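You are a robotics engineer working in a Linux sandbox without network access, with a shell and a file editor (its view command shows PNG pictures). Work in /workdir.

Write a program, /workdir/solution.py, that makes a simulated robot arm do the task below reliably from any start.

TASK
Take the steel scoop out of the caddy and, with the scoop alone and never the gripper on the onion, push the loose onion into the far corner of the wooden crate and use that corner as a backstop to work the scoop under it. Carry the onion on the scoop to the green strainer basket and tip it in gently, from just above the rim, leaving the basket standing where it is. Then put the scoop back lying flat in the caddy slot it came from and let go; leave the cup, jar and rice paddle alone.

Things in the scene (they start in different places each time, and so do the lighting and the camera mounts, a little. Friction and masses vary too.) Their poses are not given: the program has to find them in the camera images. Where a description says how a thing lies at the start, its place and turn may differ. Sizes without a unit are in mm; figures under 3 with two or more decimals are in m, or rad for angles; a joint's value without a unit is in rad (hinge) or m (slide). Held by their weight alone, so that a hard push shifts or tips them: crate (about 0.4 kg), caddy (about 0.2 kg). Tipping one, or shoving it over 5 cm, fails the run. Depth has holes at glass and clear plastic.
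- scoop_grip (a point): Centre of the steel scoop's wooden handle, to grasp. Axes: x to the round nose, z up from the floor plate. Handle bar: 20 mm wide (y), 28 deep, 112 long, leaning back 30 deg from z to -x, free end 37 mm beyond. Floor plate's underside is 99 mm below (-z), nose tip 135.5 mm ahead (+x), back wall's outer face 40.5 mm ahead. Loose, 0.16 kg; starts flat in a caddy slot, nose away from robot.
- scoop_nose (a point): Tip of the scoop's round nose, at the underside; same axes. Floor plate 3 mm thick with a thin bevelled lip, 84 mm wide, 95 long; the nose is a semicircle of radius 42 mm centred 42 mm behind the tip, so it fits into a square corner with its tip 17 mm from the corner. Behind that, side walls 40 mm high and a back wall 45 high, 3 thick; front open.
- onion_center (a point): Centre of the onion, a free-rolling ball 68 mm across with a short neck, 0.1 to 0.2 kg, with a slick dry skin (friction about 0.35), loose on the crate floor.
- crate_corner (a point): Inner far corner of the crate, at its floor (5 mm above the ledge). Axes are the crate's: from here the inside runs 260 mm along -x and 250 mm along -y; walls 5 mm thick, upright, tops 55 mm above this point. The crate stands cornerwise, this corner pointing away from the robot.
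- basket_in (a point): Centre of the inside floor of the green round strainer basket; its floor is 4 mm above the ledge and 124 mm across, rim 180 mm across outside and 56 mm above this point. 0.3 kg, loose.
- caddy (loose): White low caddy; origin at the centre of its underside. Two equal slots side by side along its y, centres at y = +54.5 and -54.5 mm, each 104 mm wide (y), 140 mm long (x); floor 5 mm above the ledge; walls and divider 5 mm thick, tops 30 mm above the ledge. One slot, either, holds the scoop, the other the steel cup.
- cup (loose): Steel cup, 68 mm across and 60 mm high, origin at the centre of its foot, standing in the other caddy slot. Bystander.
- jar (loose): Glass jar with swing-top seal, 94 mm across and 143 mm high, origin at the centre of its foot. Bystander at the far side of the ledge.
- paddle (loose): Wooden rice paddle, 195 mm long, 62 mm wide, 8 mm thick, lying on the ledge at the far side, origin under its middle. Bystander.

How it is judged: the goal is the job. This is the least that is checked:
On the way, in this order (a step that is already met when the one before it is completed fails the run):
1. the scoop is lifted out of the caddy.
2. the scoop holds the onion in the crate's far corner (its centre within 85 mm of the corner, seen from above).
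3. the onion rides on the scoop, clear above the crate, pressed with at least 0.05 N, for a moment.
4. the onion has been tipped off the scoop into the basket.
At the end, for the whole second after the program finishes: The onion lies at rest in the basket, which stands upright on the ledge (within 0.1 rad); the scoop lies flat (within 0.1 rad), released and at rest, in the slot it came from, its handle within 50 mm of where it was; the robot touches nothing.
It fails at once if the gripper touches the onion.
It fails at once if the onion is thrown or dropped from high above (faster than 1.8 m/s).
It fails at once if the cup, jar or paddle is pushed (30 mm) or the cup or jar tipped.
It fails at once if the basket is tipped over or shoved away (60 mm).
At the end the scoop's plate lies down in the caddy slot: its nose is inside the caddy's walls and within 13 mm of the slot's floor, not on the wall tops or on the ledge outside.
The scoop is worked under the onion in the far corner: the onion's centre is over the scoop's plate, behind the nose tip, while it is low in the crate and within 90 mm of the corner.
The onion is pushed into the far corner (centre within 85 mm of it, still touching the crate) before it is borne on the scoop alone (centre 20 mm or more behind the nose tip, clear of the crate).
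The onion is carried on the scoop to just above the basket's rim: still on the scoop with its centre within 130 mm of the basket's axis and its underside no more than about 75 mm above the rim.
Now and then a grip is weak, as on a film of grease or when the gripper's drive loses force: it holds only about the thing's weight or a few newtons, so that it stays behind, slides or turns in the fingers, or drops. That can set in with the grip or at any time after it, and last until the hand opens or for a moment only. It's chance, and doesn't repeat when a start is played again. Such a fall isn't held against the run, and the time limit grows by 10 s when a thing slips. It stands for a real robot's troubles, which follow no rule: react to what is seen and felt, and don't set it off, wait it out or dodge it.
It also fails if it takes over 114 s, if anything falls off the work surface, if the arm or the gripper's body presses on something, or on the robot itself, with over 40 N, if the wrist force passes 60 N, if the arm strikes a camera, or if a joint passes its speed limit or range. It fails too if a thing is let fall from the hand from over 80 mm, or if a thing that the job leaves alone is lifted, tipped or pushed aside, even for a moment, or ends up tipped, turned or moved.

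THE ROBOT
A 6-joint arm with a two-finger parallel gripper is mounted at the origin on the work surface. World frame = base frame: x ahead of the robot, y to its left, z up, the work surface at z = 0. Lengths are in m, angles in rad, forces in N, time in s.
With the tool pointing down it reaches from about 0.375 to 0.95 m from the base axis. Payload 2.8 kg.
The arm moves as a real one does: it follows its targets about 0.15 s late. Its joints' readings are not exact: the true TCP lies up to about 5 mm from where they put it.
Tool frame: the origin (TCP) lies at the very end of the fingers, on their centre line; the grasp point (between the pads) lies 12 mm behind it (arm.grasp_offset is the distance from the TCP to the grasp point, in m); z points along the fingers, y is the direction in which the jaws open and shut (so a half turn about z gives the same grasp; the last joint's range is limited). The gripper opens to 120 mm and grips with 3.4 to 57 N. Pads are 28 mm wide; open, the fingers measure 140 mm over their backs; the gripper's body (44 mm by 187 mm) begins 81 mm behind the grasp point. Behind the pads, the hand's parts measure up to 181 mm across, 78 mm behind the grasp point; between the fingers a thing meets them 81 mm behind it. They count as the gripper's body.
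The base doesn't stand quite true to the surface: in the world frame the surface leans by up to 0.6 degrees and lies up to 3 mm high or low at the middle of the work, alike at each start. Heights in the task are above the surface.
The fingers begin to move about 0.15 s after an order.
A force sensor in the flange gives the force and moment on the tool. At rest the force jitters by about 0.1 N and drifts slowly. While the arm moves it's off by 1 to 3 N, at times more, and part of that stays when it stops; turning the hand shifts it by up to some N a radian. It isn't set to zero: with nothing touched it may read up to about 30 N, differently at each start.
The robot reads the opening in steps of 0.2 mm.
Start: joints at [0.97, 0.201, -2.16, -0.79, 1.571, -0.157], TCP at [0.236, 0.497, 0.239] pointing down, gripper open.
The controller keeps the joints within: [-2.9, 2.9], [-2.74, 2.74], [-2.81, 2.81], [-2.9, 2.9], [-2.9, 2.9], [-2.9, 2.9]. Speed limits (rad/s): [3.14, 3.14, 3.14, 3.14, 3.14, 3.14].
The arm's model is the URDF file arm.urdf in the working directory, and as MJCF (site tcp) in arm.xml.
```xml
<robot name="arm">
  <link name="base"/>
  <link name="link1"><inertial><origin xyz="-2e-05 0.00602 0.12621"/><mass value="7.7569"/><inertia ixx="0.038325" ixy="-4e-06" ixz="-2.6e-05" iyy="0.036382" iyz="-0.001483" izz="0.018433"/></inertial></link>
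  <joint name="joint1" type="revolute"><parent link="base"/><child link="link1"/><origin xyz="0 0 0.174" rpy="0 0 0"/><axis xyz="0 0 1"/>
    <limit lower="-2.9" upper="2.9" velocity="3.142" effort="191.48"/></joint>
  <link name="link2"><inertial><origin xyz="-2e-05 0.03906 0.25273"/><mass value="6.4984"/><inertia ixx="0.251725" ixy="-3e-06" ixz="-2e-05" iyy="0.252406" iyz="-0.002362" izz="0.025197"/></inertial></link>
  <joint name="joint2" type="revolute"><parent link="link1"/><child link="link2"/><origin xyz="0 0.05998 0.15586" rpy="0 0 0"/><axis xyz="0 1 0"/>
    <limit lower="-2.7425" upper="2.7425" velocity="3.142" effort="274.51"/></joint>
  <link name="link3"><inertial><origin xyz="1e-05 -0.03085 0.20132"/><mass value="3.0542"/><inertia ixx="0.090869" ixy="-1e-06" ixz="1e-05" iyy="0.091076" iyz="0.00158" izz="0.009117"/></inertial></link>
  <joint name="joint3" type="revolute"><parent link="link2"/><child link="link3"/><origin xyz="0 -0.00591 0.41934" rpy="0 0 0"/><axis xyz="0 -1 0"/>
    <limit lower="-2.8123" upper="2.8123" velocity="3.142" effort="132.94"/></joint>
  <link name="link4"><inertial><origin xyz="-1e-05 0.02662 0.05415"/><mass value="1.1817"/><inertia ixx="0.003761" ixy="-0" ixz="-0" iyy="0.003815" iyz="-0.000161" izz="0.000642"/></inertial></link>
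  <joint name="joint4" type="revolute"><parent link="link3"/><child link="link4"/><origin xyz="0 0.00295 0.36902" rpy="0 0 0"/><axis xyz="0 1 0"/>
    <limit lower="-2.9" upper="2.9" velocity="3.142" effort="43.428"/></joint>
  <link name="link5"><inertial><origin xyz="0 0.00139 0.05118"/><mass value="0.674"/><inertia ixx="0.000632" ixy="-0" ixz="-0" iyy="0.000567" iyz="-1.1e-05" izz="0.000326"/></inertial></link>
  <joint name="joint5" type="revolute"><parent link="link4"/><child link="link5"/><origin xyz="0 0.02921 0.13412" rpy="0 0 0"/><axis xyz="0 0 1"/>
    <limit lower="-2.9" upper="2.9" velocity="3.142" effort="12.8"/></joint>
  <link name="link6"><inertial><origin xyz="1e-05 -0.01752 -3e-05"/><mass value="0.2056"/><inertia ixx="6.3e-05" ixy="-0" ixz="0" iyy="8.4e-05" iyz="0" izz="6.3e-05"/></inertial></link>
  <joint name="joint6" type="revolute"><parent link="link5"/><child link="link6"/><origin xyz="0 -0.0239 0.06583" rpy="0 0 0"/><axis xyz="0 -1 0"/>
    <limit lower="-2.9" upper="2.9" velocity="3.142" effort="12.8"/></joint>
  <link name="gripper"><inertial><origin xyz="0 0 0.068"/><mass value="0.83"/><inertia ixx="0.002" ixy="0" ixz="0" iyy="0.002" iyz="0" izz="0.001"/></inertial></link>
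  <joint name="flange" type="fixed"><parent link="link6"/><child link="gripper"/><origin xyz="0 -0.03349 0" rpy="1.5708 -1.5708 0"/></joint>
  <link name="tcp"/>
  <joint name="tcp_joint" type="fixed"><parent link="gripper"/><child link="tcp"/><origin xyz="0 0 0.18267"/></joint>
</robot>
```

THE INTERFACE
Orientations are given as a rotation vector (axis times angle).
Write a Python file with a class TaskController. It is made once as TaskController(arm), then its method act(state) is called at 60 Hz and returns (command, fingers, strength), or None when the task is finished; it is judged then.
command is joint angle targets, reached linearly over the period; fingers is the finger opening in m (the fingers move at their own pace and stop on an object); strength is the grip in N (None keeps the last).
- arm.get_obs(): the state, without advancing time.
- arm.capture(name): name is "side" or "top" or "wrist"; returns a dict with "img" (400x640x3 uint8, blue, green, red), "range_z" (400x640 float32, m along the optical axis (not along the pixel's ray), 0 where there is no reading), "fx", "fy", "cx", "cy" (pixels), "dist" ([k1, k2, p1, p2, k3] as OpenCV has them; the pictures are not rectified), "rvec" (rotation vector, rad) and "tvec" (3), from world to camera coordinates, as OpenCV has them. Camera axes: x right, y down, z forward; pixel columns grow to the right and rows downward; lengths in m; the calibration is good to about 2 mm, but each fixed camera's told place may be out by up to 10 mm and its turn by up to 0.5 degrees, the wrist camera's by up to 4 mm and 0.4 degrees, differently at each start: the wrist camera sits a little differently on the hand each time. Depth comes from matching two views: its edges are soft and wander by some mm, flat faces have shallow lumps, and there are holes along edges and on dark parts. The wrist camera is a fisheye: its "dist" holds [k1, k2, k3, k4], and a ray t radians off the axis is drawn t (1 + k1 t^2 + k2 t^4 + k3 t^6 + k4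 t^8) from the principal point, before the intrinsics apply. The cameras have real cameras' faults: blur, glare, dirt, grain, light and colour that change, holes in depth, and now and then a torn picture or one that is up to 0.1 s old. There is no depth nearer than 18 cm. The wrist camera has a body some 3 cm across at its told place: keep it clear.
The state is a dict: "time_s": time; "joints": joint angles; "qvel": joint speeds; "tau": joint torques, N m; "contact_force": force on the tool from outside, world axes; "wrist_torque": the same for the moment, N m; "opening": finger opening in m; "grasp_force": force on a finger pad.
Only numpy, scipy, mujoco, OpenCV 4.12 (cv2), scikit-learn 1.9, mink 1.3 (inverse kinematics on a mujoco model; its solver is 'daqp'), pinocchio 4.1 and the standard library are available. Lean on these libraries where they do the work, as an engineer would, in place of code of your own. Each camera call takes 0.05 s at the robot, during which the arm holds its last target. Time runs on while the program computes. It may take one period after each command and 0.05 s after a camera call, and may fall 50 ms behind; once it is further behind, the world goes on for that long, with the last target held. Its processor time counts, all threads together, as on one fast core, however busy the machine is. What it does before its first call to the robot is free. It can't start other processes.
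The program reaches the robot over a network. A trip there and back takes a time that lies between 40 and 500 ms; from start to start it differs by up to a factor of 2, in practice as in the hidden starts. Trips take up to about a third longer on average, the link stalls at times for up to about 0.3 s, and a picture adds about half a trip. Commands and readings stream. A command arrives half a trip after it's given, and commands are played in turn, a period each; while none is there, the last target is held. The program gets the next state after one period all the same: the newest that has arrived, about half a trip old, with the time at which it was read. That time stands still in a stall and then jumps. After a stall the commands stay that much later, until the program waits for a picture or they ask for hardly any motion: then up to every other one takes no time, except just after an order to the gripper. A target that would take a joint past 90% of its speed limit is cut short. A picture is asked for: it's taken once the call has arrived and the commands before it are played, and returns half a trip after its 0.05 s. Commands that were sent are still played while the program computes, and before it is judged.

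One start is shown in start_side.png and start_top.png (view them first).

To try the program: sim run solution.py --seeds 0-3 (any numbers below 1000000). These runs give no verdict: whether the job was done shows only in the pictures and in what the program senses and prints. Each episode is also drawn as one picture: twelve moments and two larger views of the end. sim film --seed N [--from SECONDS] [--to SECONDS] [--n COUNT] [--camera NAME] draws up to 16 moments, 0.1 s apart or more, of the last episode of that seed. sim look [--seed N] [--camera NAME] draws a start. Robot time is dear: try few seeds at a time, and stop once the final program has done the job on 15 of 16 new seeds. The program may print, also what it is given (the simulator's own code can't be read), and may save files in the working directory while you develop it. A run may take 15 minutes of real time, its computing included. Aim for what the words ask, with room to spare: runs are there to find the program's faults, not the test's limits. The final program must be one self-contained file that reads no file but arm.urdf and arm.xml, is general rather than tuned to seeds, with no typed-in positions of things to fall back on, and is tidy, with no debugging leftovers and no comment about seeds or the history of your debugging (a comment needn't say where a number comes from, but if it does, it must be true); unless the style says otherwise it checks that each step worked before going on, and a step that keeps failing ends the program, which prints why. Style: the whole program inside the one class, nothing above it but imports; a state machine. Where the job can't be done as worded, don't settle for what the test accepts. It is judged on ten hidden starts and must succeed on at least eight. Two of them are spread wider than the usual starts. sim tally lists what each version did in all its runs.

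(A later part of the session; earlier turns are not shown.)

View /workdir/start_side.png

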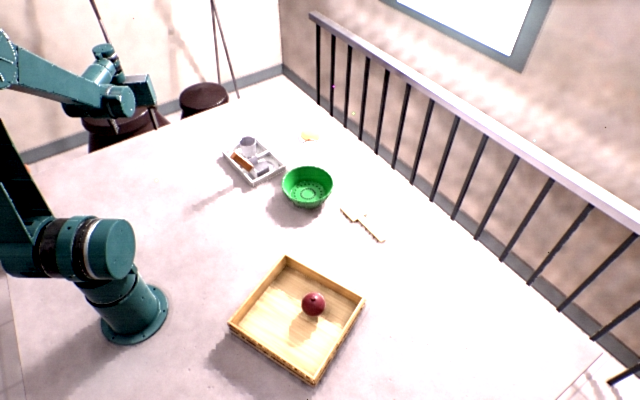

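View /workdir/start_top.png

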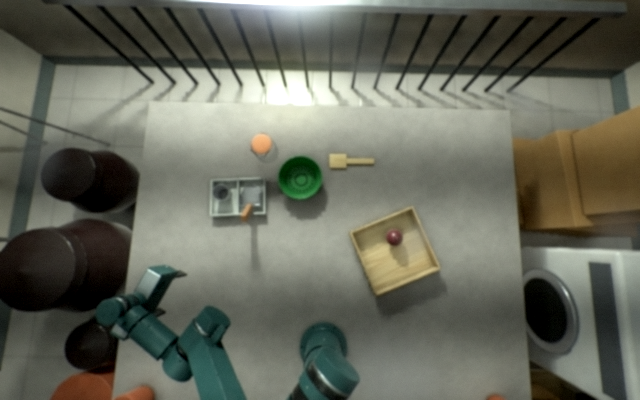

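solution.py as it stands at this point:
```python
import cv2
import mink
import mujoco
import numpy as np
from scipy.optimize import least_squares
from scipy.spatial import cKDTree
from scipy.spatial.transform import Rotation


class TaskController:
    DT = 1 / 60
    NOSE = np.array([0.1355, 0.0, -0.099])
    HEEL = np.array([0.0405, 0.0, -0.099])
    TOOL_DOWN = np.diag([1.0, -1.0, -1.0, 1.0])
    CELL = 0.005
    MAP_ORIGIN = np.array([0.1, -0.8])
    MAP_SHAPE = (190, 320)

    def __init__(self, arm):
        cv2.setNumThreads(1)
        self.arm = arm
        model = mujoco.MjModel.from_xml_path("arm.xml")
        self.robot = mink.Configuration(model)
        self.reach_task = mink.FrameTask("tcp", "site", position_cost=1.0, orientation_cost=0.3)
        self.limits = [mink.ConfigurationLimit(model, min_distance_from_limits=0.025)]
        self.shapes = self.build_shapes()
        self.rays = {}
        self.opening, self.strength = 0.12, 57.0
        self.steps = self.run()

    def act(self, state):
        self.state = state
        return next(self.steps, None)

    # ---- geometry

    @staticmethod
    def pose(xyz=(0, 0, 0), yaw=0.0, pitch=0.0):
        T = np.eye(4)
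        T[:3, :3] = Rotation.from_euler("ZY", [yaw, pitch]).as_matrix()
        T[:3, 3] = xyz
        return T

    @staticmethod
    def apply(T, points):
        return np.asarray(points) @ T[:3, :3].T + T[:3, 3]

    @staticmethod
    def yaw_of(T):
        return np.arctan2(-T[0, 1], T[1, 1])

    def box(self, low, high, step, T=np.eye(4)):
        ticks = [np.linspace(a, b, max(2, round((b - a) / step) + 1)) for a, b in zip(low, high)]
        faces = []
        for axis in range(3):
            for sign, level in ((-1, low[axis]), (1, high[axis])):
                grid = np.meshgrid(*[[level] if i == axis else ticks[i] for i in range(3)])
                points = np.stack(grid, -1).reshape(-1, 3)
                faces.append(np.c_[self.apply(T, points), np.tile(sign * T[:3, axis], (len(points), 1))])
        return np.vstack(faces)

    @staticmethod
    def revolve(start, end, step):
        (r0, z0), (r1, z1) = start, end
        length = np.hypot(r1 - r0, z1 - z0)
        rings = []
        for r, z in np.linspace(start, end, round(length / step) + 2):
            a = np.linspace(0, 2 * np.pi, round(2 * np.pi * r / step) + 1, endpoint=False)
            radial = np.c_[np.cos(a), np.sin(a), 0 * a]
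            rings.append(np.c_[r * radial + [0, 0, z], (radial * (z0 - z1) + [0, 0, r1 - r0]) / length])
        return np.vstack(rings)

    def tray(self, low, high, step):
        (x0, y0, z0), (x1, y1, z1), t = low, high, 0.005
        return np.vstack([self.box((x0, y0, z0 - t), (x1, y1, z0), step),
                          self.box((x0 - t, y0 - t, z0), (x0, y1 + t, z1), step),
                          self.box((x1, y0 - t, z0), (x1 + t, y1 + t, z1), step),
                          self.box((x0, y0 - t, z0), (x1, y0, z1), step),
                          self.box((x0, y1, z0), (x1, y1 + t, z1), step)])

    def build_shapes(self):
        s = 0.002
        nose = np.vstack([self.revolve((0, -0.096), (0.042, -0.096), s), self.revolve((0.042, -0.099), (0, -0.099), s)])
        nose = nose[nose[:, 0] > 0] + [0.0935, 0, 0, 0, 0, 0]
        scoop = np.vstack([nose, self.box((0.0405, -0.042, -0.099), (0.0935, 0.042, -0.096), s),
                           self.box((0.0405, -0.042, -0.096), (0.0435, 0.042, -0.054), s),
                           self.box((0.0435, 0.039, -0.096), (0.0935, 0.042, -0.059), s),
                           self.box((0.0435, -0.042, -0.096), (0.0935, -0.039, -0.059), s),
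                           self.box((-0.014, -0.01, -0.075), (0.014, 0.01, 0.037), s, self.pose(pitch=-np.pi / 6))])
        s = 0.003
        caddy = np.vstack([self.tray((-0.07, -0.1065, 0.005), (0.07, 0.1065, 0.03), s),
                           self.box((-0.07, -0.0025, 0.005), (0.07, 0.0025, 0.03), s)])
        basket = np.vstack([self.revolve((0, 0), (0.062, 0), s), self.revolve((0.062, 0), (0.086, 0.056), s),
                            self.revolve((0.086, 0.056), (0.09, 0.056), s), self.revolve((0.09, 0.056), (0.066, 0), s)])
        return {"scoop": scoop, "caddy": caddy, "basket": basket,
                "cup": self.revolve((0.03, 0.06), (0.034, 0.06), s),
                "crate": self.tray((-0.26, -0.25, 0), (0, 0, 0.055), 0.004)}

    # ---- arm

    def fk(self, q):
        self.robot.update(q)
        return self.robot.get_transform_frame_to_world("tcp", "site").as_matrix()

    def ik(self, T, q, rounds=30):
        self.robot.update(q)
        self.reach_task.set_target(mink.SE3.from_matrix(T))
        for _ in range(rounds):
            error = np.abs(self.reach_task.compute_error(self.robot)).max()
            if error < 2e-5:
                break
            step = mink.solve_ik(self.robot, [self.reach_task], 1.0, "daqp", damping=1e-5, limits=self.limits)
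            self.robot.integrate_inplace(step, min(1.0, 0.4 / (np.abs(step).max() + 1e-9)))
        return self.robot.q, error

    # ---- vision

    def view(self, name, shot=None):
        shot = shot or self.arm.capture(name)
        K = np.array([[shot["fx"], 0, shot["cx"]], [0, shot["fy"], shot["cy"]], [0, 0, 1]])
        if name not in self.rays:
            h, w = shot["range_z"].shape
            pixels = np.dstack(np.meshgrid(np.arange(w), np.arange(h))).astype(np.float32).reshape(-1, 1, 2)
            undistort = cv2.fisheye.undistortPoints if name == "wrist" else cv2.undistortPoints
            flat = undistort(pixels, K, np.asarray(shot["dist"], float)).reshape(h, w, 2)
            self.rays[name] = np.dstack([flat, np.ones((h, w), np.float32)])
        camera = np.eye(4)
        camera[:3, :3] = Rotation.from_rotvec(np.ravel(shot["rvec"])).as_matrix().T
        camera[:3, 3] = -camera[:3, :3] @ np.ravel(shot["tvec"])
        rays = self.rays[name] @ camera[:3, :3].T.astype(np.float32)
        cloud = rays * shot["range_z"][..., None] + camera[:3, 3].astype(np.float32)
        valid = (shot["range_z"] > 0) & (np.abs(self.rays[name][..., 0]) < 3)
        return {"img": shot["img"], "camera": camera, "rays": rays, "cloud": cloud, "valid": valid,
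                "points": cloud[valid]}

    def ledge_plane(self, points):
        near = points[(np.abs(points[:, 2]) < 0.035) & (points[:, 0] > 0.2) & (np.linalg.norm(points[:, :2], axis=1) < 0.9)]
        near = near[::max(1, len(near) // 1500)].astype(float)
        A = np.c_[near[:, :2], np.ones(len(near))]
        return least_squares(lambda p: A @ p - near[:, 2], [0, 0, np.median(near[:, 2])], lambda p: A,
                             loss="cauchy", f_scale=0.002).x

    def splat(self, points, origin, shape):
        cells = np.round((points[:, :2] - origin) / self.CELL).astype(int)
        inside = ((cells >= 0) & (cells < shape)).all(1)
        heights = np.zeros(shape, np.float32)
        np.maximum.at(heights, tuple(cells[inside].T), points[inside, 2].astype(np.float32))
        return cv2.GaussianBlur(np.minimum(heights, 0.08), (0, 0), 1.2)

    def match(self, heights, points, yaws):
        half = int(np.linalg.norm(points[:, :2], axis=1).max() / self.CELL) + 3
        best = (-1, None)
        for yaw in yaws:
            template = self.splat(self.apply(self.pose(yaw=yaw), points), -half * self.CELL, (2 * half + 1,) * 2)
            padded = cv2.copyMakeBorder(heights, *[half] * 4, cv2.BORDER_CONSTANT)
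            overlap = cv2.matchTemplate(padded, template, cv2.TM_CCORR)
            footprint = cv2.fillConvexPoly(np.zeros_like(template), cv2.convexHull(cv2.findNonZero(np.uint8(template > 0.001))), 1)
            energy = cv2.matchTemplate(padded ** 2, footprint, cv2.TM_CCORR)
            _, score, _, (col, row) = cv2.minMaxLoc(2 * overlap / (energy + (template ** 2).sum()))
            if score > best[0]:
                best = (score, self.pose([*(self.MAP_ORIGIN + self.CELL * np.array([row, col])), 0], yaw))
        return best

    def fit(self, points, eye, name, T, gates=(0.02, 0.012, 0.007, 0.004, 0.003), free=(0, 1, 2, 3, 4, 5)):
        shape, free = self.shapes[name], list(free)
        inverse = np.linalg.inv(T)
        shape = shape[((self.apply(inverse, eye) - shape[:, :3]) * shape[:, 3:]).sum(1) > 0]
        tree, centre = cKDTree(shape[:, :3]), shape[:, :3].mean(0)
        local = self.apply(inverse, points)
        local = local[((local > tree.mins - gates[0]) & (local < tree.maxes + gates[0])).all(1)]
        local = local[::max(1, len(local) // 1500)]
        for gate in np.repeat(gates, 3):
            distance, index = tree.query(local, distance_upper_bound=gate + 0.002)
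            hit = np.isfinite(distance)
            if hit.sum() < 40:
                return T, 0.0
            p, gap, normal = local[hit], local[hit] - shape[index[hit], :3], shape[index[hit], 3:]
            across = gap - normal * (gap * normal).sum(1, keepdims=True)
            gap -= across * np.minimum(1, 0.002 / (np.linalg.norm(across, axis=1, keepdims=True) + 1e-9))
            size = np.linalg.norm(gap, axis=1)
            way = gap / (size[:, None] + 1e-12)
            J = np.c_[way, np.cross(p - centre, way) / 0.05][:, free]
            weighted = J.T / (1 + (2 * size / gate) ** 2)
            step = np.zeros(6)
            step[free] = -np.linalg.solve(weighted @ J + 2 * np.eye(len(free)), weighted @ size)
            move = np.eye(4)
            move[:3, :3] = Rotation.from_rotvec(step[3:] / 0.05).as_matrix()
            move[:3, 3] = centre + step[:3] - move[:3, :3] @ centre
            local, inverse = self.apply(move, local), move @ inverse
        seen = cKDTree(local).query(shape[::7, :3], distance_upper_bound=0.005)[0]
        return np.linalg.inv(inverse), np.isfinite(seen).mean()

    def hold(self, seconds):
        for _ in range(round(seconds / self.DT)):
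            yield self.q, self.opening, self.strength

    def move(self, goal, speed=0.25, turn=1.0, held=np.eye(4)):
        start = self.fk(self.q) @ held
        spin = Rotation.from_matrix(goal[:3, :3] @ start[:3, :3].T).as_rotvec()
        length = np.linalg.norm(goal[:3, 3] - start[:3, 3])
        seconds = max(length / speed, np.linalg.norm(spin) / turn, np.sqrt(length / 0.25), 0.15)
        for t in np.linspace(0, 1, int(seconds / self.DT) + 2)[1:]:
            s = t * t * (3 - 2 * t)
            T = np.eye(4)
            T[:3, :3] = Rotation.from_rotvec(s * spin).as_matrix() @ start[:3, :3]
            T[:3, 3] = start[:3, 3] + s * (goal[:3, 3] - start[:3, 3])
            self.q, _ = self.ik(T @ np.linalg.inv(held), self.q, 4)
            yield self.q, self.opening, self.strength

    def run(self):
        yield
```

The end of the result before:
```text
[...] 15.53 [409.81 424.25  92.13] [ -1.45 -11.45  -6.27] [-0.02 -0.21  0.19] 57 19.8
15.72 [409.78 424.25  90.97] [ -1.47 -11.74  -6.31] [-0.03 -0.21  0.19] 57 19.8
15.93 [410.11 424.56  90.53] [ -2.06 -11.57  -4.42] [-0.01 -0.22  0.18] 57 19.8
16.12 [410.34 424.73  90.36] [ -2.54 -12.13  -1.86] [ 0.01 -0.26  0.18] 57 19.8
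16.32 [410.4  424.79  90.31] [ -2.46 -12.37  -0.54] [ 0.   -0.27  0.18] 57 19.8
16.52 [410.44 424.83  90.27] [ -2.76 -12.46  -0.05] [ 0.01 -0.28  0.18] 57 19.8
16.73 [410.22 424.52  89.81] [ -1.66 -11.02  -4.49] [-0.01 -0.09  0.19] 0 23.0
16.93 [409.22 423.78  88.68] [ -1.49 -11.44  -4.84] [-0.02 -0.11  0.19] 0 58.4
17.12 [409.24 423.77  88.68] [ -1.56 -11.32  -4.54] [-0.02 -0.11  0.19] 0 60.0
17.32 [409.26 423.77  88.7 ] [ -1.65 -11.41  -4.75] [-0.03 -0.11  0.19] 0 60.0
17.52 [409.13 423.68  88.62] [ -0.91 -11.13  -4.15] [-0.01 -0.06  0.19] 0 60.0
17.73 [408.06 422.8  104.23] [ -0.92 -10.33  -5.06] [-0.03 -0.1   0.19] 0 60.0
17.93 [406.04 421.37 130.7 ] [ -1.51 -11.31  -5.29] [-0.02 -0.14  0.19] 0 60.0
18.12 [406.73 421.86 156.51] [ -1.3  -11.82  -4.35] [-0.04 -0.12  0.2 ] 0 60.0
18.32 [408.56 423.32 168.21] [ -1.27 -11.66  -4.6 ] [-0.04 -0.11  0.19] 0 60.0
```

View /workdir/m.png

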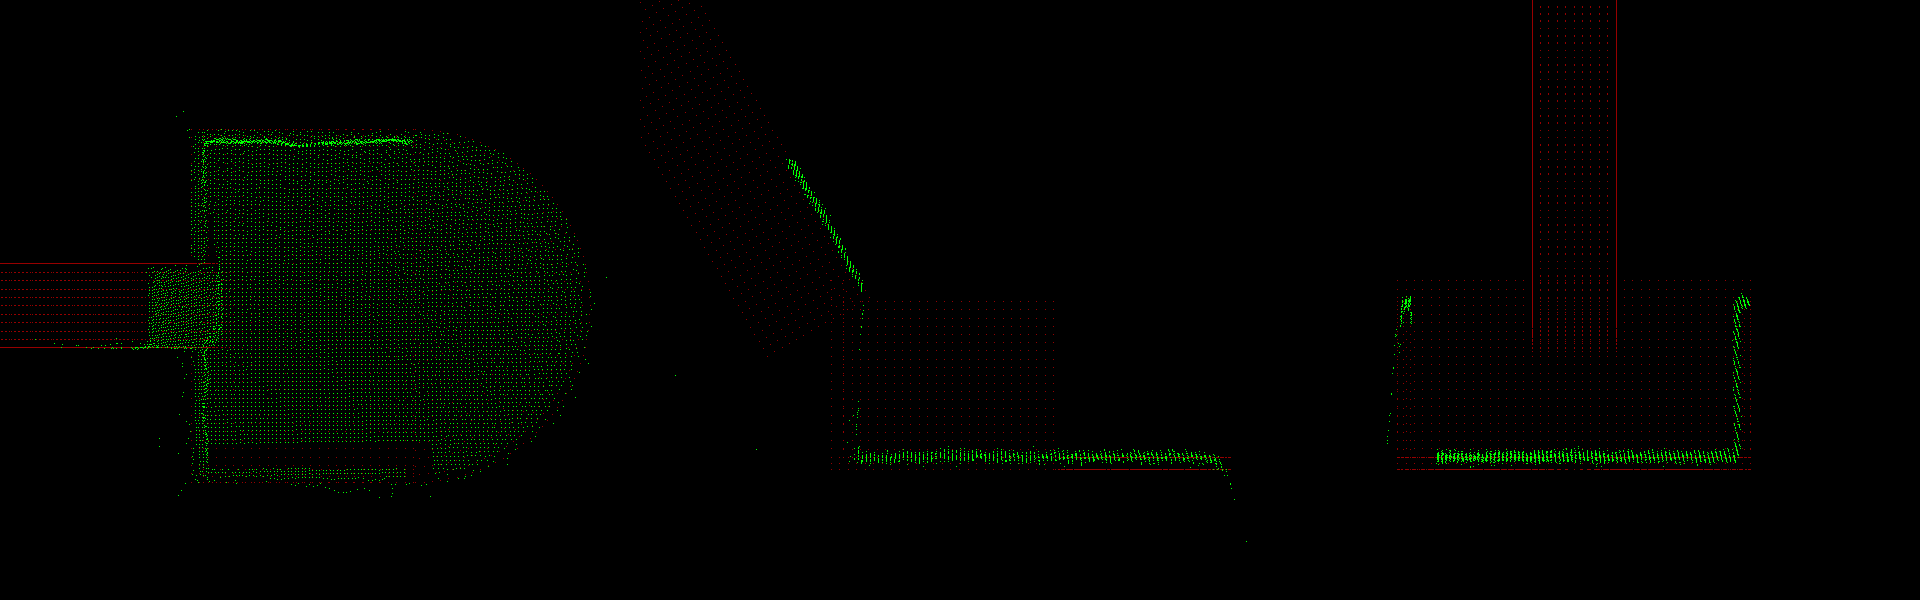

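```bash
cd /workdir; cat > solution.py <<'E'
import cv2
import mink
import mujoco
import numpy as np
from scipy.optimize import least_squares
from scipy.spatial import cKDTree
from scipy.spatial.transform import Rotation


class TaskController:
    DT = 1 / 60
    NOSE = np.array([0.1355, 0.0, -0.099])
    NOSE_RADIUS = 0.042
    PLATE_LENGTH = 0.095
    SEAT = np.array([0.0775, 0.0, -0.062])
    ONION_RADIUS = 0.034
    CRATE_SIZE = np.array([0.26, 0.25])
    WALL = 0.055
    RIM = 0.056
    TOOL_DOWN = np.diag([1.0, -1.0, -1.0, 1.0])
    CELL = 0.005
    MAP_ORIGIN = np.array([0.1, -0.8])
    MAP_SHAPE = (190, 320)
    TRAVEL_HEIGHT = 0.155
    PUSH_HEIGHT = 0.012
    PUSH_PITCH = np.radians(10)
    CARRY_PITCH = np.radians(-12)
    TRIES = {"push": 14}

    class Trouble(Exception):
        pass

    def __init__(self, arm):
        cv2.setNumThreads(1)
        self.arm = arm
        model = mujoco.MjModel.from_xml_path("arm.xml")
        self.robot = mink.Configuration(model)
        self.reach_task = mink.FrameTask("tcp", "site", position_cost=1.0, orientation_cost=0.3)
        self.limits = [mink.ConfigurationLimit(model, min_distance_from_limits=0.025)]
        self.shapes = self.build_shapes()
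        self.trees = {name: cKDTree(shape[:, :3]) for name, shape in self.shapes.items()}
        self.rays = {}
        self.opening, self.strength = 0.12, 57.0
        self.grip = None
        self.steps = self.run()

    def act(self, state):
        self.state = state
        return next(self.steps, None)

    def say(self, text):
        print(f"{self.state['time_s']:5.1f} s  {text}")

    def run(self):
        self.q = np.array(self.state["joints"])
        name, visits = "survey", {}
        while name != "done":
            visits[name] = visits.get(name, 0) + 1
            if visits[name] > self.TRIES.get(name, 4):
                self.say(f"giving up: '{name}' keeps failing")
                return
            self.say(name)
            try:
                name = yield from getattr(self, name)()
            except self.Trouble as trouble:
                self.say(f"trouble in '{name}': {trouble}")
                name = "recover"
        self.say("done")

    # ---- states

    def survey(self):
        yield from self.hold(0.05)
        heights = self.height_map(self.view("top"))
        tops = {name: shape[shape[:, 5] > 0.9, :3] for name, shape in self.shapes.items()}
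        half = np.r_[self.CRATE_SIZE / 2, 0]
        crate_score, crate = self.match(heights, tops["crate"] + half, np.radians(np.arange(0, 90, 5)))
        basket_score, self.basket = self.match(heights, tops["basket"], [0])
        options = []
        for side in (0.0545, -0.0545):
            slot = self.pose([-0.085, side, 0.104])
            points = np.vstack([tops["caddy"], tops["cup"] + [0, -side, 0.005], self.apply(slot, tops["scoop"])])
            options.append((*self.match(heights, points, np.radians(np.arange(-60, 91, 7.5))), slot))
        caddy_score, self.caddy, self.slot = max(options, key=lambda option: option[0])
        self.say(f"scores {crate_score:.2f} {basket_score:.2f} {caddy_score:.2f}")
        if min(crate_score, basket_score, caddy_score) < 0.5:
            return "survey"
        bearing = np.arctan2(crate[1, 3], crate[0, 3])
        quarters = np.round((bearing - np.pi / 4 - self.yaw_of(crate)) / (np.pi / 2))
        self.crate = crate @ self.pose(yaw=quarters * np.pi / 2) @ self.pose(half + [0, 0, 0.005])
        cells = np.indices(self.MAP_SHAPE).reshape(2, -1).T * self.CELL + self.MAP_ORIGIN
        cells = np.c_[cells, np.full(len(cells), 0.039)]
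        inside = (np.abs(self.apply(np.linalg.inv(self.crate), cells) + half)[:, :2] < half[:2] - 0.025).all(1)
        self.onion = cells[np.argmax(cv2.GaussianBlur(heights, (0, 0), 3).ravel() * inside)]
        return "inspect_caddy"

    def inspect_caddy(self):
        yield from self.move(self.caddy @ self.slot @ self.pose([0.03, 0.02, 0.09]) @ self.TOOL_DOWN)
        view = yield from self.look()
        points = view["points"]
        self.ledge = self.ledge_plane(points)
        height = self.height(points)
        caddy, caddy_seen = self.fit(points[(height > 0.014) & (height < 0.034)], view, "caddy",
                                     self.on_ledge(self.caddy), free=(0, 1, 5))
        scoop, scoop_seen = self.fit(points[height > 0.034], view, "scoop", caddy @ self.slot, free=(0, 1, 5))
        self.say(f"seen {caddy_seen:.2f} {scoop_seen:.2f}")
        if caddy_seen < 0.2 or scoop_seen < 0.2:
            return "inspect_caddy"
        self.caddy, self.scoop, self.slot = caddy, scoop, np.linalg.inv(caddy) @ scoop
        self.basket = self.on_ledge(self.basket, 0.004)
        return "grasp"

    def grasp(self):
        tool = self.scoop @ self.pose([0, 0, -self.arm.grasp_offset]) @ self.TOOL_DOWN
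        self.opening = 0.06
        yield from self.move(self.raised(tool, 0.065))
        yield from self.move(tool, speed=0.1)
        yield from self.hold(0.15)
        yield from self.set_fingers(0.0)
        self.grip = np.linalg.inv(tool) @ self.scoop
        yield from self.move(self.raised(tool, 0.05), speed=0.08)
        yield from self.look_at_grip()
        return "to_crate"

    def to_crate(self):
        heading = self.yaw_of(self.crate) + np.pi / 4
        above = self.pose([*self.onion[:2], self.TRAVEL_HEIGHT - 0.02], heading, self.PUSH_PITCH * 1.5)
        above[:2, 3] -= 0.04 * np.array([np.cos(heading), np.sin(heading)])
        yield from self.travel(above)
        view = yield from self.look_at_grip()
        self.ledge = self.ledge_plane(view["points"])
        self.crate = self.on_ledge(self.crate, 0.005)
        points = self.without(view["points"], "scoop", self.held_pose())
        self.crate, seen = self.fit(points[self.height(points) > 0.015], view, "crate", self.crate, free=(0, 1, 5))
        self.see_crate(view)
        return "push"

    def push(self):
        onion = self.apply(np.linalg.inv(self.crate), self.onion)[:2]
        to_go = -self.ONION_RADIUS - onion
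        distance = np.linalg.norm(to_go)
        entered = (np.linalg.inv(self.crate) @ self.nose())[2, 3] < 0.03
        self.say(f"onion {onion.round(4)} to go {distance:.3f}")
        if entered and distance < 0.012:
            return "scoop_up"
        way = to_go / distance
        reach = self.NOSE_RADIUS + np.sqrt(self.ONION_RADIUS ** 2 - (self.ONION_RADIUS - self.PUSH_HEIGHT) ** 2)
        if not entered:
            start = self.in_crate(onion - way * (self.NOSE_RADIUS + self.ONION_RADIUS + 0.008), self.PUSH_HEIGHT)
            yield from self.move_nose(self.raised(start, 0.075))
            yield from self.move_nose(start, speed=0.08)
        else:
            yield from self.move_nose(self.in_crate(onion - way * (reach + 0.004), self.PUSH_HEIGHT), speed=0.06)
            step = min(distance - 0.002, 0.035)
            yield from self.move_nose(self.in_crate(onion + way * (step - reach), self.PUSH_HEIGHT), speed=0.03)
        view = yield from self.look_at_grip()
        self.see_crate(view)
        return "push"

    def scoop_up(self):
        onion = self.apply(np.linalg.inv(self.crate), self.onion)[:2]
        start = onion - (self.NOSE_RADIUS + 0.028) * np.sqrt([0.5, 0.5])
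        end = -np.ones(2) * (self.NOSE_RADIUS + 0.002)
        yield from self.move_nose(self.in_crate(start, 0.004), speed=0.03)
        floor = yield from self.touch_down(0.009)
        level = (np.linalg.inv(self.crate) @ floor)[2, 3]
        self.say(f"floor at {level:.4f}")
        yield from self.move_nose(self.in_crate(end, level), speed=0.02)
        view = yield from self.look_at_grip()
        self.see_crate(view)
        yield from self.move_nose(self.in_crate(end, level + 0.004, pitch=0), turn=0.3)
        lift = 0.005 - self.PLATE_LENGTH * np.sin(self.CARRY_PITCH)
        yield from self.move_nose(self.in_crate(end - 0.002, level + lift, pitch=self.CARRY_PITCH), turn=0.25)
        yield from self.move_nose(self.in_crate(end - 0.012, self.WALL + lift + 0.018, pitch=self.CARRY_PITCH), speed=0.07)
        view = yield from self.look_at_grip()
        return "carry" if self.onion_rides(view) else "to_crate"

    def carry(self):
        yield from self.move_nose(self.over_basket(), speed=0.15, turn=0.7)
        view = yield from self.look_at_grip()
        if not self.onion_rides(view):
            raise self.Trouble("the onion has left the scoop")
        points = self.without(view["points"], "scoop", self.held_pose())
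        basket, seen = self.fit(points[self.height(points) > 0.015], view, "basket", self.on_ledge(self.basket, 0.004), free=(0, 1))
        self.say(f"basket {seen:.2f} {(basket - self.basket)[:3, 3].round(3)}")
        self.basket = basket
        return "tip"

    def tip(self):
        ready = self.over_basket()
        yield from self.move_nose(ready, speed=0.06)
        for pitch, rise in ((0, 0.012), (20, -0.004)):
            spot = [*ready[:2, 3], self.basket[2, 3] + self.RIM + rise]
            yield from self.move_nose(self.pose(spot, self.yaw_of(ready), np.radians(pitch)), turn=0.3)
        yield from self.hold(0.5)
        away = self.raised(self.nose() @ self.pose([-0.03, 0, 0]), 0.07)
        yield from self.move_nose(away, speed=0.12)
        view = yield from self.look_at_grip()
        onion = self.find_onion(view, self.apply(self.basket, [0, 0, self.ONION_RADIUS]), 0.1)
        self.say(f"onion in basket {onion and (onion[0] - self.basket[:3, 3], onion[1])}")
        return "to_caddy"

    def to_caddy(self):
        yield from self.travel(self.raised(self.caddy @ self.slot @ self.pose(self.NOSE), 0.1))
        view = yield from self.look_at_grip()
        points = self.without(view["points"], "scoop", self.held_pose())
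        self.ledge = self.ledge_plane(points)
        height = self.height(points)
        caddy, seen = self.fit(points[(height > 0.014) & (height < 0.034)], view, "caddy",
                               self.on_ledge(self.caddy), free=(0, 1, 5))
        self.say(f"caddy {seen:.2f} {(caddy - self.caddy)[:3, 3].round(4)}")
        self.caddy = caddy
        return "put_back"

    def put_back(self):
        home = self.caddy @ self.pose([-0.083, np.copysign(0.0545, self.slot[1, 3]), 0.104]) @ self.pose(self.NOSE)
        yield from self.move_nose(self.raised(home, 0.04), speed=0.1)
        yield from self.move_nose(self.raised(home, 0.005), speed=0.05)
        yield from self.touch_down(0.011)
        yield from self.release()
        view = yield from self.look()
        points = view["points"]
        scoop, seen = self.fit(points[self.height(points) > 0.034], view, "scoop", self.scoop)
        self.say(f"back {seen:.2f} {(np.linalg.inv(self.caddy @ self.slot) @ scoop).round(3)}")
        return "done"

    def recover(self):
        yield from self.look()
        self.view("top")
        self.view("side")
        yield from self.hold(1)
        yield from self.look()
        return "done"

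    # ---- helpers

    def in_crate(self, centre, height, heading=np.pi / 4, pitch=PUSH_PITCH):
        tip = centre + self.NOSE_RADIUS * np.array([np.cos(heading), np.sin(heading)])
        return self.crate @ self.pose([*tip, height], heading, pitch)

    def over_basket(self):
        centre = self.basket[:3, 3]
        bearing = np.arctan2(centre[1], centre[0])
        rise = self.RIM + 0.018 - self.PLATE_LENGTH * np.sin(self.CARRY_PITCH)
        for turn in np.radians(np.arange(0, 111, 10)):
            way = np.array([np.cos(bearing + turn), np.sin(bearing + turn), 0])
            goal = self.pose(centre - 0.012 * way + [0, 0, rise], bearing + turn, self.CARRY_PITCH)
            if self.reachable(self.tool_for(goal)):
                return goal
        raise self.Trouble("the basket is out of reach")

    def see_crate(self, view):
        points = self.without(view["points"], "scoop", self.held_pose())
        crate, seen = self.fit(points, view, "crate", self.crate, gates=(0.01, 0.005, 0.003))
        self.say(f"crate {seen:.2f} {(crate - self.crate)[:3, 3].round(4)}")
        self.crate = crate
        self.onion[2] = self.apply(crate, [-0.06, -0.06, self.ONION_RADIUS])[2]
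        found = self.find_onion(view, self.onion, 0.12)
        if found is None:
            raise self.Trouble("the onion is not to be seen")
        self.onion = found[0]
        self.say(f"radius {found[1]:.4f}")

    def onion_rides(self, view):
        seat = self.apply(self.held_pose(), self.SEAT)
        found = self.find_onion(view, seat, 0.08)
        self.say(f"rides {found and ((found[0] - seat).round(4), found[1])}")
        return found is not None and np.linalg.norm(found[0] - seat) < 0.025 and found[1] > 0.028

    def look_at_grip(self):
        for _ in range(2):
            view = yield from self.look()
            expected = self.held_pose()
            points = view["points"][self.height(view["points"]) > 0.009]
            scoop, seen = self.fit(points, view, "scoop", expected, gates=(0.01, 0.005, 0.003, 0.002))
            shift = np.linalg.inv(expected) @ scoop
            self.say(f"grip {seen:.2f} {(shift[:3, 3] * 1e3).round(1)} {Rotation.from_matrix(shift[:3, :3]).as_rotvec(degrees=True).round(1)}")
            if seen > 0.25:
                self.grip = self.grip @ shift
                return view
        raise self.Trouble("the scoop has moved in the fingers")

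    # ---- motion

    def fk(self, q):
        self.robot.update(q)
        return self.robot.get_transform_frame_to_world("tcp", "site").as_matrix()

    def ik(self, T, q, rounds=30):
        self.robot.update(q)
        self.reach_task.set_target(mink.SE3.from_matrix(T))
        for _ in range(rounds):
            error = np.abs(self.reach_task.compute_error(self.robot)).max()
            if error < 2e-5:
                break
            step = mink.solve_ik(self.robot, [self.reach_task], 1.0, "daqp", damping=1e-5, limits=self.limits)
            self.robot.integrate_inplace(step, min(1.0, 0.4 / (np.abs(step).max() + 1e-9)))
        return self.robot.q, error

    def reachable(self, tool):
        q, error = self.ik(tool, self.q)
        return error < 1e-4 and q[2] > -2.75

    def held_pose(self):
        return self.fk(self.state["joints"]) @ self.grip

    def nose(self):
        return self.fk(self.q) @ self.grip @ self.pose(self.NOSE)

    def tool_for(self, nose):
        return nose @ np.linalg.inv(self.grip @ self.pose(self.NOSE))

    def hold(self, seconds):
        for _ in range(round(seconds / self.DT)):
            yield self.q, self.opening, self.strength

    def move(self, goal, speed=0.25, turn=1.0, held=np.eye(4), arc=False):
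        start = self.fk(self.q) @ held
        spin = Rotation.from_matrix(goal[:3, :3] @ start[:3, :3].T).as_rotvec()
        length = np.linalg.norm(goal[:3, 3] - start[:3, 3])
        seconds = max(length / speed, np.linalg.norm(spin) / turn, np.sqrt(length / 0.2), 0.15)
        radii = [np.linalg.norm(T[:2, 3]) for T in (start, goal)]
        force = self.state["contact_force"]
        for t in np.linspace(0, 1, int(seconds / self.DT) + 2)[1:]:
            s = t * t * (3 - 2 * t)
            T = np.eye(4)
            T[:3, :3] = Rotation.from_rotvec(s * spin).as_matrix() @ start[:3, :3]
            T[:3, 3] = start[:3, 3] + s * (goal[:3, 3] - start[:3, 3])
            if arc:
                T[:2, 3] *= np.interp(s, (0, 1), radii) / np.linalg.norm(T[:2, 3])
            self.q, _ = self.ik(T @ np.linalg.inv(held), self.q, 4)
            yield self.q, self.opening, self.strength
            if self.grip is not None and self.state["opening"] < 0.012:
                raise self.Trouble("the scoop has left the fingers")
            if np.linalg.norm(self.state["contact_force"] - force) > 15:
                raise self.Trouble("ran into something")

    def move_nose(self, goal, **options):
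        yield from self.move(goal, held=self.grip @ self.pose(self.NOSE), **options)

    def travel(self, goal):
        yield from self.move_nose(self.raised(self.nose(), max(0, self.TRAVEL_HEIGHT - self.nose()[2, 3])))
        yield from self.move_nose(self.raised(goal, self.TRAVEL_HEIGHT - goal[2, 3]), speed=0.3, arc=True)
        yield from self.move_nose(goal)

    def touch_down(self, depth):
        yield from self.hold(0.35)
        forces = []
        for _ in range(10):
            yield from self.hold(self.DT)
            forces.append(self.state["contact_force"][2])
        free, start = np.mean(forces), self.fk(self.q)
        for drop in np.arange(0, depth, 0.004 * self.DT):
            self.q, _ = self.ik(self.raised(start, -drop), self.q, 4)
            yield from self.hold(self.DT)
            forces.append(self.state["contact_force"][2])
            if np.mean(forces[-4:]) > free + 1.2:
                break
        self.q, _ = self.ik(self.raised(self.fk(self.q), self.fk(self.state["joints"])[2, 3] - self.fk(self.q)[2, 3]), self.q)
        yield from self.hold(0.1)
        return self.nose()

    def set_fingers(self, opening):
        self.opening = opening
        yield from self.hold(0.8)

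    def release(self):
        self.scoop, self.grip = self.held_pose(), None
        yield from self.set_fingers(0.06)
        yield from self.move(self.raised(self.fk(self.q), 0.09), speed=0.12)

    # ---- vision

    def look(self):
        yield from self.hold(0.35)
        view = self.view("wrist")
        self.state = self.arm.get_obs()
        return view

    def view(self, name, shot=None):
        shot = shot or self.arm.capture(name)
        K = np.array([[shot["fx"], 0, shot["cx"]], [0, shot["fy"], shot["cy"]], [0, 0, 1]])
        if name not in self.rays:
            h, w = shot["range_z"].shape
            pixels = np.dstack(np.meshgrid(np.arange(w), np.arange(h))).astype(np.float32).reshape(-1, 1, 2)
            undistort = cv2.fisheye.undistortPoints if name == "wrist" else cv2.undistortPoints
            flat = undistort(pixels, K, np.asarray(shot["dist"], float)).reshape(h, w, 2)
            self.rays[name] = np.dstack([flat, np.ones((h, w), np.float32)])
        turn = Rotation.from_rotvec(np.ravel(shot["rvec"])).as_matrix().astype(np.float32)
        eye = -np.ravel(shot["tvec"]).astype(np.float32) @ turn
        rays = self.rays[name] @ turn
        cloud = rays * shot["range_z"][..., None] + eye
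        valid = (shot["range_z"] > 0) & (np.abs(self.rays[name][..., 0]) < 2) & (cloud[..., 2] > -0.04)
        return {"img": shot["img"], "eye": eye, "rays": rays, "points": cloud[valid][::3 if name == "wrist" else 1]}

    def ledge_plane(self, points):
        near = points[(np.abs(points[:, 2]) < 0.035) & (points[:, 0] > 0.2) & (np.linalg.norm(points[:, :2], axis=1) < 0.9)]
        near = near[::max(1, len(near) // 1500)].astype(float)
        A = np.c_[near[:, :2], np.ones(len(near))]
        return least_squares(lambda p: A @ p - near[:, 2], [0, 0, np.median(near[:, 2])], lambda p: A,
                             loss="cauchy", f_scale=0.001).x

    def height(self, points):
        return points[..., 2] - points[..., :2] @ self.ledge[:2] - self.ledge[2]

    def on_ledge(self, T, height=0.0):
        lean = np.eye(4)
        lean[:3, :3] = Rotation.from_rotvec([self.ledge[1], -self.ledge[0], 0]).as_matrix()
        lean[:3, 3] = T[:3, 3] + [0, 0, height - self.height(T[:3, 3])]
        return lean @ self.pose(yaw=self.yaw_of(T))

    def height_map(self, view):
        points = view["points"]
        self.ledge = self.ledge_plane(points)
        points = np.c_[points[:, :2], self.height(points)]
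        return self.splat(points[points[:, 2] < 0.16], self.MAP_ORIGIN, self.MAP_SHAPE)

    def splat(self, points, origin, shape):
        cells = np.round((points[:, :2] - origin) / self.CELL).astype(int)
        inside = ((cells >= 0) & (cells < shape)).all(1)
        heights = np.zeros(shape, np.float32)
        np.maximum.at(heights, tuple(cells[inside].T), points[inside, 2].astype(np.float32))
        return cv2.GaussianBlur(np.minimum(heights, 0.08), (0, 0), 1.2)

    def match(self, heights, points, yaws):
        half = int(np.linalg.norm(points[:, :2], axis=1).max() / self.CELL) + 3
        padded = cv2.copyMakeBorder(heights, *[half] * 4, cv2.BORDER_CONSTANT)
        best = (-1, None)
        for yaw in yaws:
            template = self.splat(self.apply(self.pose(yaw=yaw), points), -half * self.CELL, (2 * half + 1,) * 2)
            outline = cv2.convexHull(cv2.findNonZero(np.uint8(template > 0.001)))
            overlap = cv2.matchTemplate(padded, template, cv2.TM_CCORR)
            energy = cv2.matchTemplate(padded ** 2, cv2.fillConvexPoly(0 * template, outline, 1), cv2.TM_CCORR)
            _, score, _, (col, row) = cv2.minMaxLoc(2 * overlap / (energy + (template ** 2).sum()))
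            if score > best[0]:
                best = (score, self.pose([*(self.MAP_ORIGIN + self.CELL * np.array([row, col])), 0], yaw))
        return best

    def without(self, points, name, T, margin=0.006):
        distance, _ = self.trees[name].query(self.apply(np.linalg.inv(T), points), distance_upper_bound=margin)
        return points[np.isinf(distance)]

    def fit(self, points, view, name, T, gates=(0.02, 0.012, 0.007, 0.004, 0.003), free=(0, 1, 2, 3, 4, 5)):
        shape, free = self.shapes[name], list(free)
        inverse = np.linalg.inv(T)
        shape = shape[((self.apply(inverse, view["eye"]) - shape[:, :3]) * shape[:, 3:]).sum(1) > 0]
        tree, centre = cKDTree(shape[:, :3]), shape[:, :3].mean(0)
        local = self.apply(inverse, points)
        local = local[((local > tree.mins - gates[0]) & (local < tree.maxes + gates[0])).all(1)]
        local = local[::max(1, len(local) // 1500)]
        for gate in np.repeat(gates, 3):
            distance, index = tree.query(local, distance_upper_bound=gate + 0.002)
            hit = np.isfinite(distance)
            if hit.sum() < 40:
                return T, 0.0
            p, gap, normal = local[hit], local[hit] - shape[index[hit], :3], shape[index[hit], 3:]
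            across = gap - normal * (gap * normal).sum(1, keepdims=True)
            gap -= across * np.minimum(1, 0.002 / (np.linalg.norm(across, axis=1, keepdims=True) + 1e-9))
            size = np.linalg.norm(gap, axis=1)
            way = gap / (size[:, None] + 1e-12)
            J = np.c_[way, np.cross(p - centre, way) / 0.05][:, free]
            weighted = J.T / (1 + (2 * size / gate) ** 2)
            step = np.zeros(6)
            step[free] = -np.linalg.solve(weighted @ J + 2 * np.eye(len(free)), weighted @ size)
            move = np.eye(4)
            move[:3, :3] = Rotation.from_rotvec(step[3:] / 0.05).as_matrix()
            move[:3, 3] = centre + step[:3] - move[:3, :3] @ centre
            local, inverse = self.apply(move, local), move @ inverse
        seen = cKDTree(local).query(shape[::7, :3], distance_upper_bound=0.005)[0]
        return np.linalg.inv(inverse), np.isfinite(seen).mean()

    def find_onion(self, view, guess, spread):
        rays = view["rays"] / np.linalg.norm(view["rays"], axis=2, keepdims=True)
        offset = guess - view["eye"]
        distance = np.linalg.norm(offset)
        near = rays @ offset > distance * np.cos(np.arctan(spread / distance))
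        blue, green, red = cv2.split(np.log(cv2.GaussianBlur(view["img"].astype(np.float32), (0, 0), 1.0) + 8))
        redness = np.minimum(red + blue - 2 * green, red - green)
        redness = (redness - np.median(redness[::8, ::8])) * near
        peak = cv2.blur(redness, (21, 21)).max()
        if peak < 0.15:
            return None
        mask = cv2.morphologyEx(np.uint8(redness > peak / 2), cv2.MORPH_OPEN, np.ones((5, 5)))
        outlines, _ = cv2.findContours(mask, cv2.RETR_EXTERNAL, cv2.CHAIN_APPROX_NONE)
        if not outlines:
            return None
        col, row = max(outlines, key=cv2.contourArea)[:, 0].T
        edge = rays[row, col][row > 1].astype(float)
        if len(edge) < 40:
            return None
        middle = edge.mean(0)
        start = offset[2] * middle[:2] / middle[2]
        x, y, radius = least_squares(lambda p: np.linalg.norm(np.cross(edge, [p[0], p[1], offset[2]]), axis=1) - p[2],
                                     [*start, self.ONION_RADIUS], loss="cauchy", f_scale=0.001).x
        return view["eye"] + [x, y, offset[2]], radius

    # ---- geometry

    @staticmethod
    def pose(xyz=(0, 0, 0), yaw=0.0, pitch=0.0):
        T = np.eye(4)
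        T[:3, :3] = Rotation.from_euler("ZY", [yaw, pitch]).as_matrix()
        T[:3, 3] = xyz
        return T

    def raised(self, T, rise):
        return self.pose([0, 0, rise]) @ T

    @staticmethod
    def apply(T, points):
        return np.asarray(points) @ T[:3, :3].T + T[:3, 3]

    @staticmethod
    def yaw_of(T):
        return np.arctan2(-T[0, 1], T[1, 1])

E
python - <<'E'
s=open('/workdir/probe2.py').read()
open('/workdir/solution.py','a').write(s[s.index('    def box('):s.index('    # ---- arm')].rstrip()+'\n')
E
cat > tail.py <<'E'

import pickle,os,time
Base=TaskController
class TaskController(Base):
    def __init__(c,arm):
        Base.__init__(c,arm); c.log=[]; c.tr=[]; c.said=[]
    def say(c,t):
        c.said.append((c.state['time_s'],t)); Base.say(c,t)
    def view(c,name,shot=None):
        shot=c.arm.capture(name); c.log.append((name,shot,c.arm.get_obs(),{k:np.copy(getattr(c,k)) for k in('grip','crate','basket','caddy','onion','ledge','scoop','slot') if getattr(c,k,None) is not None})); print('      #',len(c.log)-1,name); return Base.view(c,name,shot)
    def dump(c):
        import zlib
        key='%08x'%zlib.crc32(c.log[0][1]['img'].tobytes())+'_%d'%(time.time()%100000)
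        pickle.dump((c.log,c.tr,c.said),open(f'data/{key}.pkl','wb')); print('LOG',key)
    def act(c,st):
        try: r=Base.act(c,st)
        except Exception:
            import traceback; print(traceback.format_exc()); r=None
        c.tr.append((st,r))
        if r is None: c.dump()
        return r
E
cat solution.py tail.py > dev.py; sim run dev.py --seeds 1
```

```text
seed 1: ran (43.26 s, 0.62 s of it while the program computed)
  peaks (forces smoothed over 0.04 s; joint_speed as a share of its limit): {'wrist_N': 9.07, 'joint_speed': 0.43}
  printed:
      0.0 s  survey
          # 0 top
      0.0 s  scores 0.62 0.70 0.83
      0.0 s  inspect_caddy
          # 1 wrist
      2.2 s  seen 0.35 0.34
      2.2 s  grasp
          # 2 wrist
      5.7 s  grip 0.69 [-0.1  3.7 -1. ] [-0.1  0.1 -0.5]
      5.7 s  to_crate
          # 3 wrist
      9.6 s  grip 0.68 [0.3 0.4 0.8] [ 0.  -0.1 -0.1]
      9.6 s  crate 0.41 [-0.0002  0.0002 -0.0017]
      9.6 s  radius 0.0283
      9.6 s  push
      9.6 s  onion [-0.0951 -0.093 ] to go 0.085
          # 4 wrist
     11.8 s  grip 0.65 [ 0.1 -0.3 -0.1] [-0.1  0.  -0. ]
     11.8 s  crate 0.43 [-0.0002 -0.0003  0.0002]
     11.8 s  radius 0.0290
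     11.8 s  push
     11.8 s  onion [-0.0952 -0.0933] to go 0.085
          # 5 wrist
     14.1 s  grip 0.66 [-0.1  0.1 -0.4] [ 0.1 -0.1  0. ]
     14.1 s  crate 0.49 [-0.0003 -0.     -0.0004]
     14.1 s  radius 0.0300
     14.1 s  push
     14.1 s  onion [-0.0684 -0.0659] to go 0.047
          # 6 wrist
     16.3 s  grip 0.64 [-0.1  0.1  0.1] [-0.   0.1 -0.1]
     16.3 s  crate 0.48 [-0.0002 -0.0001 -0.0002]
     16.3 s  radius 0.0302
     16.3 s  push
     16.3 s  onion [-0.0394 -0.042 ] to go 0.010
     16.3 s  scoop_up
     19.0 s  floor at -0.0008
          # 7 wrist
     22.9 s  grip 0.51 [-0.1 -0.  -0.3] [-0.1 -0.5  0.5]
     22.9 s  crate 0.37 [ 0.001   0.0004 -0.0004]
     22.9 s  radius 0.0321
          # 8 wrist
     26.2 s  grip 0.45 [ 0.1 -0.   0.1] [-0.1  0.3  0.1]
     26.2 s  rides (array([0.0059, 0.0021, 0.    ]), np.float64(0.030958372218041083))
     26.2 s  carry
          # 9 wrist
     29.1 s  grip 0.44 [0.2 0.1 0.2] [ 0.1  0.1 -0.2]
     29.1 s  rides (array([0.003 , 0.0035, 0.    ]), np.float64(0.03112052729961091))
     29.1 s  basket 0.42 [ 0.001 -0.01   0.004]
     29.1 s  tip
          # 10 wrist
     33.2 s  grip 0.69 [ 0.3  0.1 -0.5] [ 0.1 -0.1  0.5]
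     33.2 s  onion in basket (array([-0.00752869,  0.02691438,  0.03399863]), np.float64(0.027624789353580315))
     33.2 s  to_caddy
          # 11 wrist
     36.1 s  grip 0.70 [ 0.2 -0.4  1.3] [ 0.  -0.  -0.2]
     36.1 s  caddy 0.22 [ 0.0002 -0.0006  0.0002]
     36.1 s  put_back
          # 12 wrist
     41.8 s  back 0.36 [[ 1.    -0.009  0.006 -0.002]
     [ 0.009  1.     0.005 -0.002]
     [-0.006 -0.005  1.    -0.   ]
     [ 0.     0.     0.     1.   ]]
     41.8 s  done
    LOG 0df85861_18677
seed 1 drawn, picture: /workdir/pics/film_3_1.png
1 run
```

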